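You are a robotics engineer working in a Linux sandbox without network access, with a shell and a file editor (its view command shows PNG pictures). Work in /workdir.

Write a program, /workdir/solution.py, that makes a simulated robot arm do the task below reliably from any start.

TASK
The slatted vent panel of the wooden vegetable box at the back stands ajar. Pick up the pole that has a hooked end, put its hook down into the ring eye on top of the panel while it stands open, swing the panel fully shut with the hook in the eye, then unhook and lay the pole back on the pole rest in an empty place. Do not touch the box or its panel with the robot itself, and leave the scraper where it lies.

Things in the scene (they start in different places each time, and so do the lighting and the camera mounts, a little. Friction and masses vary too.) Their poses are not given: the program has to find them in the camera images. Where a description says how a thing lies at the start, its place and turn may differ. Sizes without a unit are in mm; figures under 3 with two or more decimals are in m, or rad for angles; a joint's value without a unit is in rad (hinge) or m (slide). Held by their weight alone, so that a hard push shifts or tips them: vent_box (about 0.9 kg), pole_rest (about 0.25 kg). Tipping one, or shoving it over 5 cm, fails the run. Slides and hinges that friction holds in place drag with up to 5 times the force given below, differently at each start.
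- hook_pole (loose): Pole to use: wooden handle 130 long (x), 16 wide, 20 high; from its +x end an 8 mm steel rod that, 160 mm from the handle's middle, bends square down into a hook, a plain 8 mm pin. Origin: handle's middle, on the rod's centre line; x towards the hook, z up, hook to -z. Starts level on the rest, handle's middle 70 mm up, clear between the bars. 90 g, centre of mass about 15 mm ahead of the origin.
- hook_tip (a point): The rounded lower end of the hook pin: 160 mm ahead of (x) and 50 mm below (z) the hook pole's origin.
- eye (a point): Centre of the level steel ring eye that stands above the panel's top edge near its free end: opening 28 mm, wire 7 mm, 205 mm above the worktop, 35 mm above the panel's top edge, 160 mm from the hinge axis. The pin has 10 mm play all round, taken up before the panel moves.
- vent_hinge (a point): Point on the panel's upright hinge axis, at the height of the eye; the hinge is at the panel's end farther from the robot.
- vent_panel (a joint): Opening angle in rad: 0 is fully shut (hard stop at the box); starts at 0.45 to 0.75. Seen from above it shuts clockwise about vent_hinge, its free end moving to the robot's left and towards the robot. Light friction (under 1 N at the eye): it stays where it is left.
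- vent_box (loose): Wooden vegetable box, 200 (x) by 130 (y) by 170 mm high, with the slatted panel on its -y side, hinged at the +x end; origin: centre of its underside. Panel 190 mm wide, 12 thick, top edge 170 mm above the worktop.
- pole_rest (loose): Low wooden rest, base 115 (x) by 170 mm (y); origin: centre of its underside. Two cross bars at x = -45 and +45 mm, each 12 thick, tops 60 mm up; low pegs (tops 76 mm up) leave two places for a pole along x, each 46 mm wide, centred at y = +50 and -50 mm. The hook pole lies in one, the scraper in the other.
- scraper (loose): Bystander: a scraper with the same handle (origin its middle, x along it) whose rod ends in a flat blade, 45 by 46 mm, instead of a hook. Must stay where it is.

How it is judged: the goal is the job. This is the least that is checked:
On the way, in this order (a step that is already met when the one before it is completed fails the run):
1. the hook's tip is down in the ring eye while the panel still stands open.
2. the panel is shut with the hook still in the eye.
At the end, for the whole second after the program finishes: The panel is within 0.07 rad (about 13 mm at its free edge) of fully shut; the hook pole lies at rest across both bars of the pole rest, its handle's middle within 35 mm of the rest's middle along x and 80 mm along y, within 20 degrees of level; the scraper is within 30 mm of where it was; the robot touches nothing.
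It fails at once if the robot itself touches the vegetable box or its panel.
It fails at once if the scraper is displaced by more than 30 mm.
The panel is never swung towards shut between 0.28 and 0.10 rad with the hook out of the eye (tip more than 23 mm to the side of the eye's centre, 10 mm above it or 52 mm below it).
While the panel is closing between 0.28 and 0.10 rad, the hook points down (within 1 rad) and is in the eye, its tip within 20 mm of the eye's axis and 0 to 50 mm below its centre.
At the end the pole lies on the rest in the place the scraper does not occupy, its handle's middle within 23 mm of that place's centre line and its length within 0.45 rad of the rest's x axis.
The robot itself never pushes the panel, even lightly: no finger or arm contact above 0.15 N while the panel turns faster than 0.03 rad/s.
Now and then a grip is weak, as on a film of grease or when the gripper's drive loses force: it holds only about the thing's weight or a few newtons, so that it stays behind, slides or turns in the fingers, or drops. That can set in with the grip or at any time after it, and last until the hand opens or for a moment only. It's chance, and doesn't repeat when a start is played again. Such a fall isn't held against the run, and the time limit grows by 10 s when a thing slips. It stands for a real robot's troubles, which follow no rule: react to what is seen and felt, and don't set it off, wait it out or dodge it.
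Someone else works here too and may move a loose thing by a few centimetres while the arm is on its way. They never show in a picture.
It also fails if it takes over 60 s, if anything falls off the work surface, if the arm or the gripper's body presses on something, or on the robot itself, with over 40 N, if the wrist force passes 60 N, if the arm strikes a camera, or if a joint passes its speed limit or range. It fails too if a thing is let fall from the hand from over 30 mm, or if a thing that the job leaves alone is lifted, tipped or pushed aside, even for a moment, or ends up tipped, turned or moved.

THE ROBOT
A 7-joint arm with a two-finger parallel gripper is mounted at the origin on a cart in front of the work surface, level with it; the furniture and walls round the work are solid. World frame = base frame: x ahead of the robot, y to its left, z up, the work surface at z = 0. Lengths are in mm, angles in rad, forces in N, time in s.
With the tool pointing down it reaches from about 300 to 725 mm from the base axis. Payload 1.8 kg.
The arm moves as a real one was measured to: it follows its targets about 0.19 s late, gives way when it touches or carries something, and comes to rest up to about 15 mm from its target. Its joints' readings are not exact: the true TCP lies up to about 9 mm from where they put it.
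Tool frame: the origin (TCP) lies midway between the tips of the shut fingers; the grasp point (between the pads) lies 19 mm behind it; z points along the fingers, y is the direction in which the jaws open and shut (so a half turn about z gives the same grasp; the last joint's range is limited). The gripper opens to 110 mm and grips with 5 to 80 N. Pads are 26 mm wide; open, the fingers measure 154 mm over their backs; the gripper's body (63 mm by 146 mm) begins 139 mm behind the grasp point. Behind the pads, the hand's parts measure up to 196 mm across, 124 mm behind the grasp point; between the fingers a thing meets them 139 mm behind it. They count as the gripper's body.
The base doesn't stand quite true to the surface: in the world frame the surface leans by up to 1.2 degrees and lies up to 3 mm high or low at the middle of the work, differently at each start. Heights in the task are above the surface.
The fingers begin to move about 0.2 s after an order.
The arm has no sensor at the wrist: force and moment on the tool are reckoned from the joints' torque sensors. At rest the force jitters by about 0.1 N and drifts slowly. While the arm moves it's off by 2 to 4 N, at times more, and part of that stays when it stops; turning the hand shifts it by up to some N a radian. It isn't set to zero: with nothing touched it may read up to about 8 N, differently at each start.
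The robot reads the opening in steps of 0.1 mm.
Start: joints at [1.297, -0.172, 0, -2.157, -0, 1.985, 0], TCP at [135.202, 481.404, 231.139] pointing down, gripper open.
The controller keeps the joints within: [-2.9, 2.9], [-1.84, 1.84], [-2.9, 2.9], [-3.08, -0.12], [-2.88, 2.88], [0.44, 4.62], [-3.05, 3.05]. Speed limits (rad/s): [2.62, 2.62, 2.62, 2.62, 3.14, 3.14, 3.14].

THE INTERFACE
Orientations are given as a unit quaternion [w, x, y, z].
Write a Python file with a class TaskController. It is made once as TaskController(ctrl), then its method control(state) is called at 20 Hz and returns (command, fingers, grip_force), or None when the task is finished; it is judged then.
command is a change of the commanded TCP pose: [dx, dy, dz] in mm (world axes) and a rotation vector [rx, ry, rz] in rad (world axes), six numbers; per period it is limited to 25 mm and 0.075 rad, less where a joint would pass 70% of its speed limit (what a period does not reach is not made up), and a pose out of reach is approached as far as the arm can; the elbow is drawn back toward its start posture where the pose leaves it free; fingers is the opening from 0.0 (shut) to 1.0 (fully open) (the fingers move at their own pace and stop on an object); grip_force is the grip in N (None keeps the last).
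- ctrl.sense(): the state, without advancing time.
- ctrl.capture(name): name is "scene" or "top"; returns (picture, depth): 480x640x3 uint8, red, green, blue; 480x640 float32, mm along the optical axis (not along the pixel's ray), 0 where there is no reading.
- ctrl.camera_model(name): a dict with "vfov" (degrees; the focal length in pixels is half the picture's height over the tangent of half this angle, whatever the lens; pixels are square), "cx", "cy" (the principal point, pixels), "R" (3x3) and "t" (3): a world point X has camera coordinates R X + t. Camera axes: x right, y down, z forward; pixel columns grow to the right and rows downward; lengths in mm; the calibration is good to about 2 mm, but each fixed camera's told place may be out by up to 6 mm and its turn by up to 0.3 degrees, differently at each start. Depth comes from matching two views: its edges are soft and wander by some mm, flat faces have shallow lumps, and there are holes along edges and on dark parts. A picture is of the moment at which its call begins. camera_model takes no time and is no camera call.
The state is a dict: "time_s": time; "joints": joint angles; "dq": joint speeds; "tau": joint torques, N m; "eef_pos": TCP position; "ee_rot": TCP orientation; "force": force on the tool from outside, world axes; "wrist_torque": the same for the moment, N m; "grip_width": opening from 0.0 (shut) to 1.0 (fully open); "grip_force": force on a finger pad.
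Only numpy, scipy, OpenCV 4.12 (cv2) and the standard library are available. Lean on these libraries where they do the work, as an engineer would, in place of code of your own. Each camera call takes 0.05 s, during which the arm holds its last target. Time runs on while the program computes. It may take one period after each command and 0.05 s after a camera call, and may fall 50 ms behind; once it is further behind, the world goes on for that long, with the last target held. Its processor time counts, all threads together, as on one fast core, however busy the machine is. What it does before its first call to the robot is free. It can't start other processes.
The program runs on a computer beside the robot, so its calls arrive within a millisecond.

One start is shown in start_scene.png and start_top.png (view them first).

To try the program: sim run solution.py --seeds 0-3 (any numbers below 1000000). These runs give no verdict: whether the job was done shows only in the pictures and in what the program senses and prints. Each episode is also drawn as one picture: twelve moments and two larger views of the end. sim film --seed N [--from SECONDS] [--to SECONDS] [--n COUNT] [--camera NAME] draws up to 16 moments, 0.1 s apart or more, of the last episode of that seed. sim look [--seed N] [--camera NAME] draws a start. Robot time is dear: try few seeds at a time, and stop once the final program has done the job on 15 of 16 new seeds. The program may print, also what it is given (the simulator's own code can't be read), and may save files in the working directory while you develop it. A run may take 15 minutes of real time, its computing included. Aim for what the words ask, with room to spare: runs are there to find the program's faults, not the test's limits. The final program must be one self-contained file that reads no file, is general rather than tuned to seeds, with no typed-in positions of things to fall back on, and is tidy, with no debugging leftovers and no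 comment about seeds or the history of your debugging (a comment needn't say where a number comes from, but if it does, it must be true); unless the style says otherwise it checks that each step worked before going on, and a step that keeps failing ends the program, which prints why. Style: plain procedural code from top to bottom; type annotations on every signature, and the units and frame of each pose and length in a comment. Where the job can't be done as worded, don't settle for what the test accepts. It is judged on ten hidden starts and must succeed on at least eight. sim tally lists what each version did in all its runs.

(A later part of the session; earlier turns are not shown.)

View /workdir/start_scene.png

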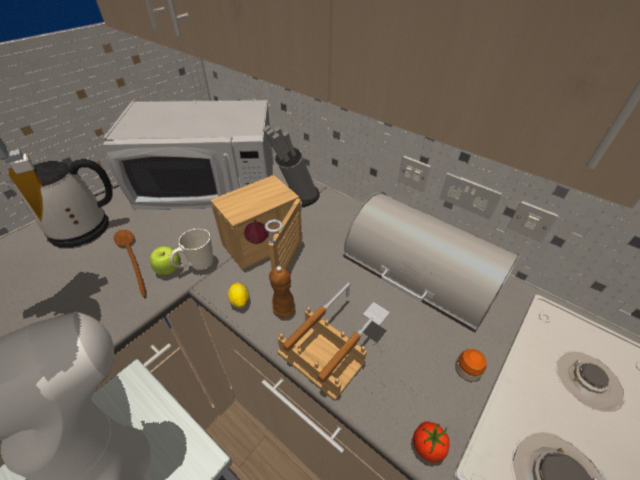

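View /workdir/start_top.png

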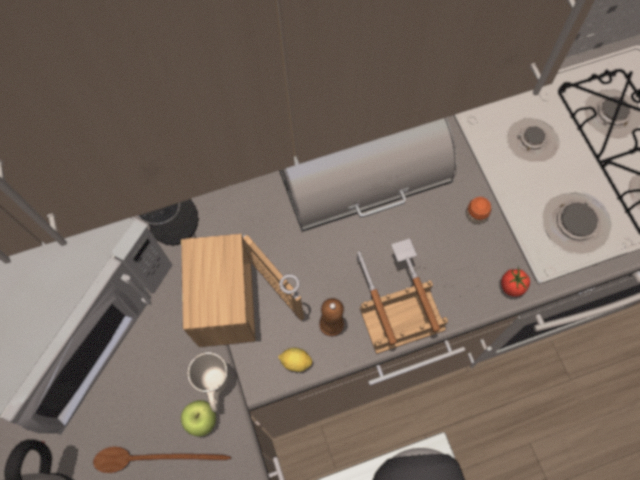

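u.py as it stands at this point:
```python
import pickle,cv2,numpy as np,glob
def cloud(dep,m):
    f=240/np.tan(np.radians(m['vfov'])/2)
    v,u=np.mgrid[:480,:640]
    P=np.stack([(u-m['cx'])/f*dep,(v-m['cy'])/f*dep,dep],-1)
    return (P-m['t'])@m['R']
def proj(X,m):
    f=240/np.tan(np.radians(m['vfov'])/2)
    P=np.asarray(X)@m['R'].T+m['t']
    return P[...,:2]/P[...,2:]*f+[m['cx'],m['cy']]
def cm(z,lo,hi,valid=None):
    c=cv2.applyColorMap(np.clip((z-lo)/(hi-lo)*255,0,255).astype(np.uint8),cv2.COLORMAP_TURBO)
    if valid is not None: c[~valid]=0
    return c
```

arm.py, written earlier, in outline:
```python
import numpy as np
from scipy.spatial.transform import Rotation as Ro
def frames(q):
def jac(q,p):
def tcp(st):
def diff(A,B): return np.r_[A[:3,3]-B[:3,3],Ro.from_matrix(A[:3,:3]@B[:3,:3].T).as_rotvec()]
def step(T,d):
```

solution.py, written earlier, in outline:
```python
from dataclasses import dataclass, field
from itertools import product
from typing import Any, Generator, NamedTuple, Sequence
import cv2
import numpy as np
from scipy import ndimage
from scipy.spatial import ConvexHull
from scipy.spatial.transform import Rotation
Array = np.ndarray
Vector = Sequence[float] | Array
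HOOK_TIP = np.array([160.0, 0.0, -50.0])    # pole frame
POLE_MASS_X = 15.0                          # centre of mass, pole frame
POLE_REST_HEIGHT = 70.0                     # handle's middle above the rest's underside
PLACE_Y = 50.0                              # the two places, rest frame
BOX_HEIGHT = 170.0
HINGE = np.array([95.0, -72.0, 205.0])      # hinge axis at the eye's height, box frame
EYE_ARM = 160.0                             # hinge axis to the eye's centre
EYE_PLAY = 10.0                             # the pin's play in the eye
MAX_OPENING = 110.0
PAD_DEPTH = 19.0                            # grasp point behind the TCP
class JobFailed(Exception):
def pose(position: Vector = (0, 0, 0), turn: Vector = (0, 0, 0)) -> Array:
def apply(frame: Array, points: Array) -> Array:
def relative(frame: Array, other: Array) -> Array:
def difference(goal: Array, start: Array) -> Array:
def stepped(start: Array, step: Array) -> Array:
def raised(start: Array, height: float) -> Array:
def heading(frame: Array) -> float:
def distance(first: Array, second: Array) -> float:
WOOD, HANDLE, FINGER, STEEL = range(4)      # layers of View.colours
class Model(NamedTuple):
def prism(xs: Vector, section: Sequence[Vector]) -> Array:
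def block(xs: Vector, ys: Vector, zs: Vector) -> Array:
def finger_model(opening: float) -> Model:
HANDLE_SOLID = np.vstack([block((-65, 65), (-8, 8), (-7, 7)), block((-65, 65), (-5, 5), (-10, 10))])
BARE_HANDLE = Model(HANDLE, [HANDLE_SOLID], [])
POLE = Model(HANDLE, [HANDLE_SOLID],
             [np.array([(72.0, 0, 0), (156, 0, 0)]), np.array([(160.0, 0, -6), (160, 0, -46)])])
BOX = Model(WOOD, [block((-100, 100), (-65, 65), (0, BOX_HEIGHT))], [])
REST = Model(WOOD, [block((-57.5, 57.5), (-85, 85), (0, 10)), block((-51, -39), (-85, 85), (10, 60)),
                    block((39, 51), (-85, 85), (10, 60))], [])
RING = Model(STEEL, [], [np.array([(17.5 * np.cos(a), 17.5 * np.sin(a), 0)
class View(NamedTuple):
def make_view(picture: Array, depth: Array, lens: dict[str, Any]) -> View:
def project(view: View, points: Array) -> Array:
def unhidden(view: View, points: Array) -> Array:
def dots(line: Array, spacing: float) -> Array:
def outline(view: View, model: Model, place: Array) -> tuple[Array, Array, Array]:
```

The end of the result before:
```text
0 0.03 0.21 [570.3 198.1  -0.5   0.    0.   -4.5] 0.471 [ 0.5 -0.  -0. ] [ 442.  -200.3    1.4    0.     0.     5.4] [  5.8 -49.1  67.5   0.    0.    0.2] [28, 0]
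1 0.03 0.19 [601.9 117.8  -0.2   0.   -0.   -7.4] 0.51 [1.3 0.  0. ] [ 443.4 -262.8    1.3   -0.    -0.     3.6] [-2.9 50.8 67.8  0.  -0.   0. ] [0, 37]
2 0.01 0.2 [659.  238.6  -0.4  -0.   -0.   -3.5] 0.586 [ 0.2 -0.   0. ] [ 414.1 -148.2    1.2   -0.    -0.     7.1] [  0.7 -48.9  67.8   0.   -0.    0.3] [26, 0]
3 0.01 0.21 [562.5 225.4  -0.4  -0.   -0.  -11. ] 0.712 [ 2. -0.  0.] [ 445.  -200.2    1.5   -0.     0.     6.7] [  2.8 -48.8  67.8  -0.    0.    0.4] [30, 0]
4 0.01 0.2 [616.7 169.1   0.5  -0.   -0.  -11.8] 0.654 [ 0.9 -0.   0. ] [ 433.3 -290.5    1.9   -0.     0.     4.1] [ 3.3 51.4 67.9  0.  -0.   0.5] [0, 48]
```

```bash
cd /workdir; sim run dev.py --seeds 0-2
```

```text
seed 0: ran (10.7 s, 1.75 s of it while the program computed)
  peaks (forces smoothed over 0.04 s; joint_speed as a share of its limit): {'wrist_N': 13.8, 'joint_speed': 0.26}
  printed:
    log 39725
    4.6    pick [ -3.9  -3.2 -64.2] 0.95 [0. 0. 0.]
    6.2    pick [ 0.2  0.3 -2.6] 0.93 [0. 0. 0.]
    7.8    grip [ 1.8624e+01 -7.2400e-01 -1.5234e+01 -0.0000e+00 -1.3100e-01  3.0000e-03] 0.62 59.99992213971154
    8.5    grip [-5.067e+00 -3.400e-01 -3.225e+00  0.000e+00  8.400e-02  4.000e-03] 0.69 59.99995346856849
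    9.4 Stopped: the arm has run into something
seed 1: ran (23.84 s, 2.14 s of it while the program computed)
  peaks (forces smoothed over 0.04 s; joint_speed as a share of its limit): {'wrist_N': 6.9, 'joint_speed': 0.27}
  printed:
    log 40718
    4.3    pick [ -5.2  -5.4 -67.1] 0.97 [1.1 4.8 2.1]
    6.0    pick [-3.   1.5 -5.9] 0.91 [-1.5  2.6  6.9]
    7.2    pick [ 1.   0.6 -0.2] 0.99 [-1.1  2.5  6.6]
    8.5    grip [-0.034 -1.427  2.567 -0.     0.011  0.008] 0.89 59.99864059238462
    11.3    grip [-5.004e+00 -6.780e-01 -2.693e+00  1.000e-03 -9.000e-03 -6.000e-03] 0.86 59.998550311429426
    11.3    tip [-4.5  4.1 23.6] 0.517 [-1.9  1.7  9.3]
    12.6    grip [ 4.720e-01 -1.163e+00 -8.700e-02  0.000e+00  1.000e-03  1.000e-03] 0.84 59.99867880687816
    12.6    tip [ 3.4 -0.7 21. ] 0.516 [-1.8  0.9  8.6]
    13.8    grip [ 0.417 -0.212  0.654  0.001 -0.003  0.001] 0.83 59.99858792172745
    13.8    tip [ -0.6   1.9 -18.2] 0.519 [-1.6  1.3  8.6]
    15.6    grip [ 9.150e-01  1.177e+00 -1.047e+00  1.000e-03 -9.000e-03 -6.000e-03] 0.85 60.001893254739116
    15.6    swung [ -0.   11.3 -20.6] -0.027 [-64.9 -67.7 205. ] [ 6.012e+02  1.147e+02 -2.000e-01]
    17.4    grip [ 0.362  1.935  0.884  0.002 -0.006 -0.01 ] 0.84 59.998524110997096
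    17.4    out [-0.5  1.9 24.2] -0.051
    19.8    grip [ 3.036e+00 -1.080e+00  2.671e+00  1.000e-03  2.300e-02  9.000e-03] 0.89 59.99863638746319
    22.1    placed [-1.7 -1.5 -1.8] -0.005 0.92
seed 2: ran (24.1 s, 2.0 s of it while the program computed)
  peaks (forces smoothed over 0.04 s; joint_speed as a share of its limit): {'wrist_N': 5.59, 'joint_speed': 0.29}
  printed:
    log 41144
    4.2    pick [ -7.6 -14.4 -64.5] 0.95 [-5.   9.7  0.1]
    6.0    pick [ 0.3  0.8 -2. ] 0.96 [-4.3  9.3  0.5]
    7.7    grip [ 7.850e-01 -5.740e-01  2.161e+00 -0.000e+00 -2.000e-03  2.000e-03] 0.88 59.98921183643688
    10.9    grip [-3.838e+00 -9.200e-01 -3.964e+00  2.000e-03 -1.000e-02 -1.000e-02] 0.82 59.98913589901349
    10.9    tip [ 3.6  7.  24.6] 0.591 [-5.3  7.7  3.1]
    12.1    grip [ 1.423e+00 -3.100e-01  9.530e-01  1.000e-03 -3.000e-03 -6.000e-03] 0.77 59.98914546529704
    12.1    tip [ 1.9 -0.6 20.3] 0.59 [-5.3  8.4  3. ]
    13.3    grip [ 8.300e-01 -2.056e+00  1.868e+00 -0.000e+00 -1.000e-03  5.000e-03] 0.79 59.98906618908222
    13.3    tip [ -1.8   0.7 -18.4] 0.593 [-7.4  5.9  4.9]
    15.2    grip [-1.443e+00  8.910e-01  2.770e-01  1.000e-03 -5.000e-03 -3.000e-03] 0.81 59.99081268477312
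    15.2    swung [ -0.8  11.  -21.5] -0.035 [-66.5 -66.3 205. ] [656.9 233.    2.7]
    17.1    grip [ 1.730e-01  9.020e-01 -2.221e+00  1.000e-03  1.100e-02 -4.000e-03] 0.8 59.98935631556378
    17.1    out [-0.8  1.7 26. ] -0.042
    19.8    grip [ 3.339  0.082  5.287 -0.    -0.006  0.   ] 0.85 59.98944527898857
    22.4    placed [-0.3  0.7 -2.8] -0.017 0.92
seed 0 drawn, picture: /workdir/pics/film_10_0.png
seed 1 drawn, picture: /workdir/pics/film_10_1.png
seed 2 drawn, picture: /workdir/pics/film_10_2.png
3 run
```

```bash
cd /workdir; cat > show.py <<'E'
import sys,pickle
from solution import *
from u import cm
from arm import plot
np.set_printoptions(precision=1,suppress=True,linewidth=200)
def load(n):
    log,shots=pickle.load(open(f'data/r{n}.pkl','rb'))
    return log,[(st,pic,make_view(pic,d.astype(np.float32),m)) for st,n,pic,d,m in shots]
def draw(im,v,model,T,z,o,col=(0,255,0)):
    P,n,K=outline(v,model,T)
    for p in (project(v,apply(T,P))+.5-o)*z: cv2.circle(im,(int(p[0]),int(p[1])),1,col,-1)
def trace(log,name):
    t=np.array([l[0]['time_s'] for l in log]);T=[read_tcp(l[0]) for l in log]
    e=np.array([difference(a,l[2]) for a,l in zip(T,log)]);h=np.array([145,0,31.]);eh=np.array([apply(a,h)-apply(l[2],h) for a,l in zip(T,log)])
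    p=np.array([a[:3,3] for a in T]);F=np.array([l[0]['force'] for l in log])
    plot([('pos',t,list((p-[400,0,150]).T)),('tcp err',t,list(np.clip(e[:,:3],-10,10).T)),('hook err',t,list(np.clip(eh,-10,10).T)),('rot',t,list(e[:,3:].T)),('force',t,list((F-F[0]).T)),('grip',t,[np.array([l[0]['grip_force'] for l in log]),np.array([l[0]['grip_width']*110 for l in log])])],name)
if __name__=='__main__':
    log,S=load(sys.argv[1]);rows=[]
    for i in map(int,sys.argv[2].split(',')):
        st,pic,v=S[i];T=read_tcp(st);o=np.maximum(project(v,apply(T,np.array([30,0,-30.]))).astype(int)-[75,55],0);sl=np.s_[o[1]:o[1]+120,o[0]:o[0]+150]
        ims=[cv2.resize(a[sl],None,fx=3,fy=3,interpolation=0) for a in (pic[...,::-1],cm(v.colours[...,1],-.5,.5),cm(v.colours[...,2],-.5,.5),cm(v.colours[...,0],-.5,.5))]
        m=finger_model(st['grip_width']*110);F,q=fit(v,m,T,(6,6,6,.005,.005,.005));draw(ims[0],v,m,F,3,o);print(i,st['time_s'],F[:3,3]-T[:3,3],q);rows.append(np.hstack(ims))
    cv2.imwrite('a.png',np.vstack(rows));trace(log,'b.png')
E
python3 show.py 39725 1,2,3,4; python3 -c "
from show import *
trace(load(40718)[0],'c.png')"
```

View /workdir/a.png

View /workdir/b.png

View /workdir/c.png

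```text
1 4.5583 [-0.9  2.7  0.1] 0.025
2 6.1583 [-1.   4.   0.3] 0.0875
3 7.8417 [0.6 3.9 1.1] 0.13157894736842105
4 8.4917 [-1.3  4.8  0.5] 0.11842105263157894
```

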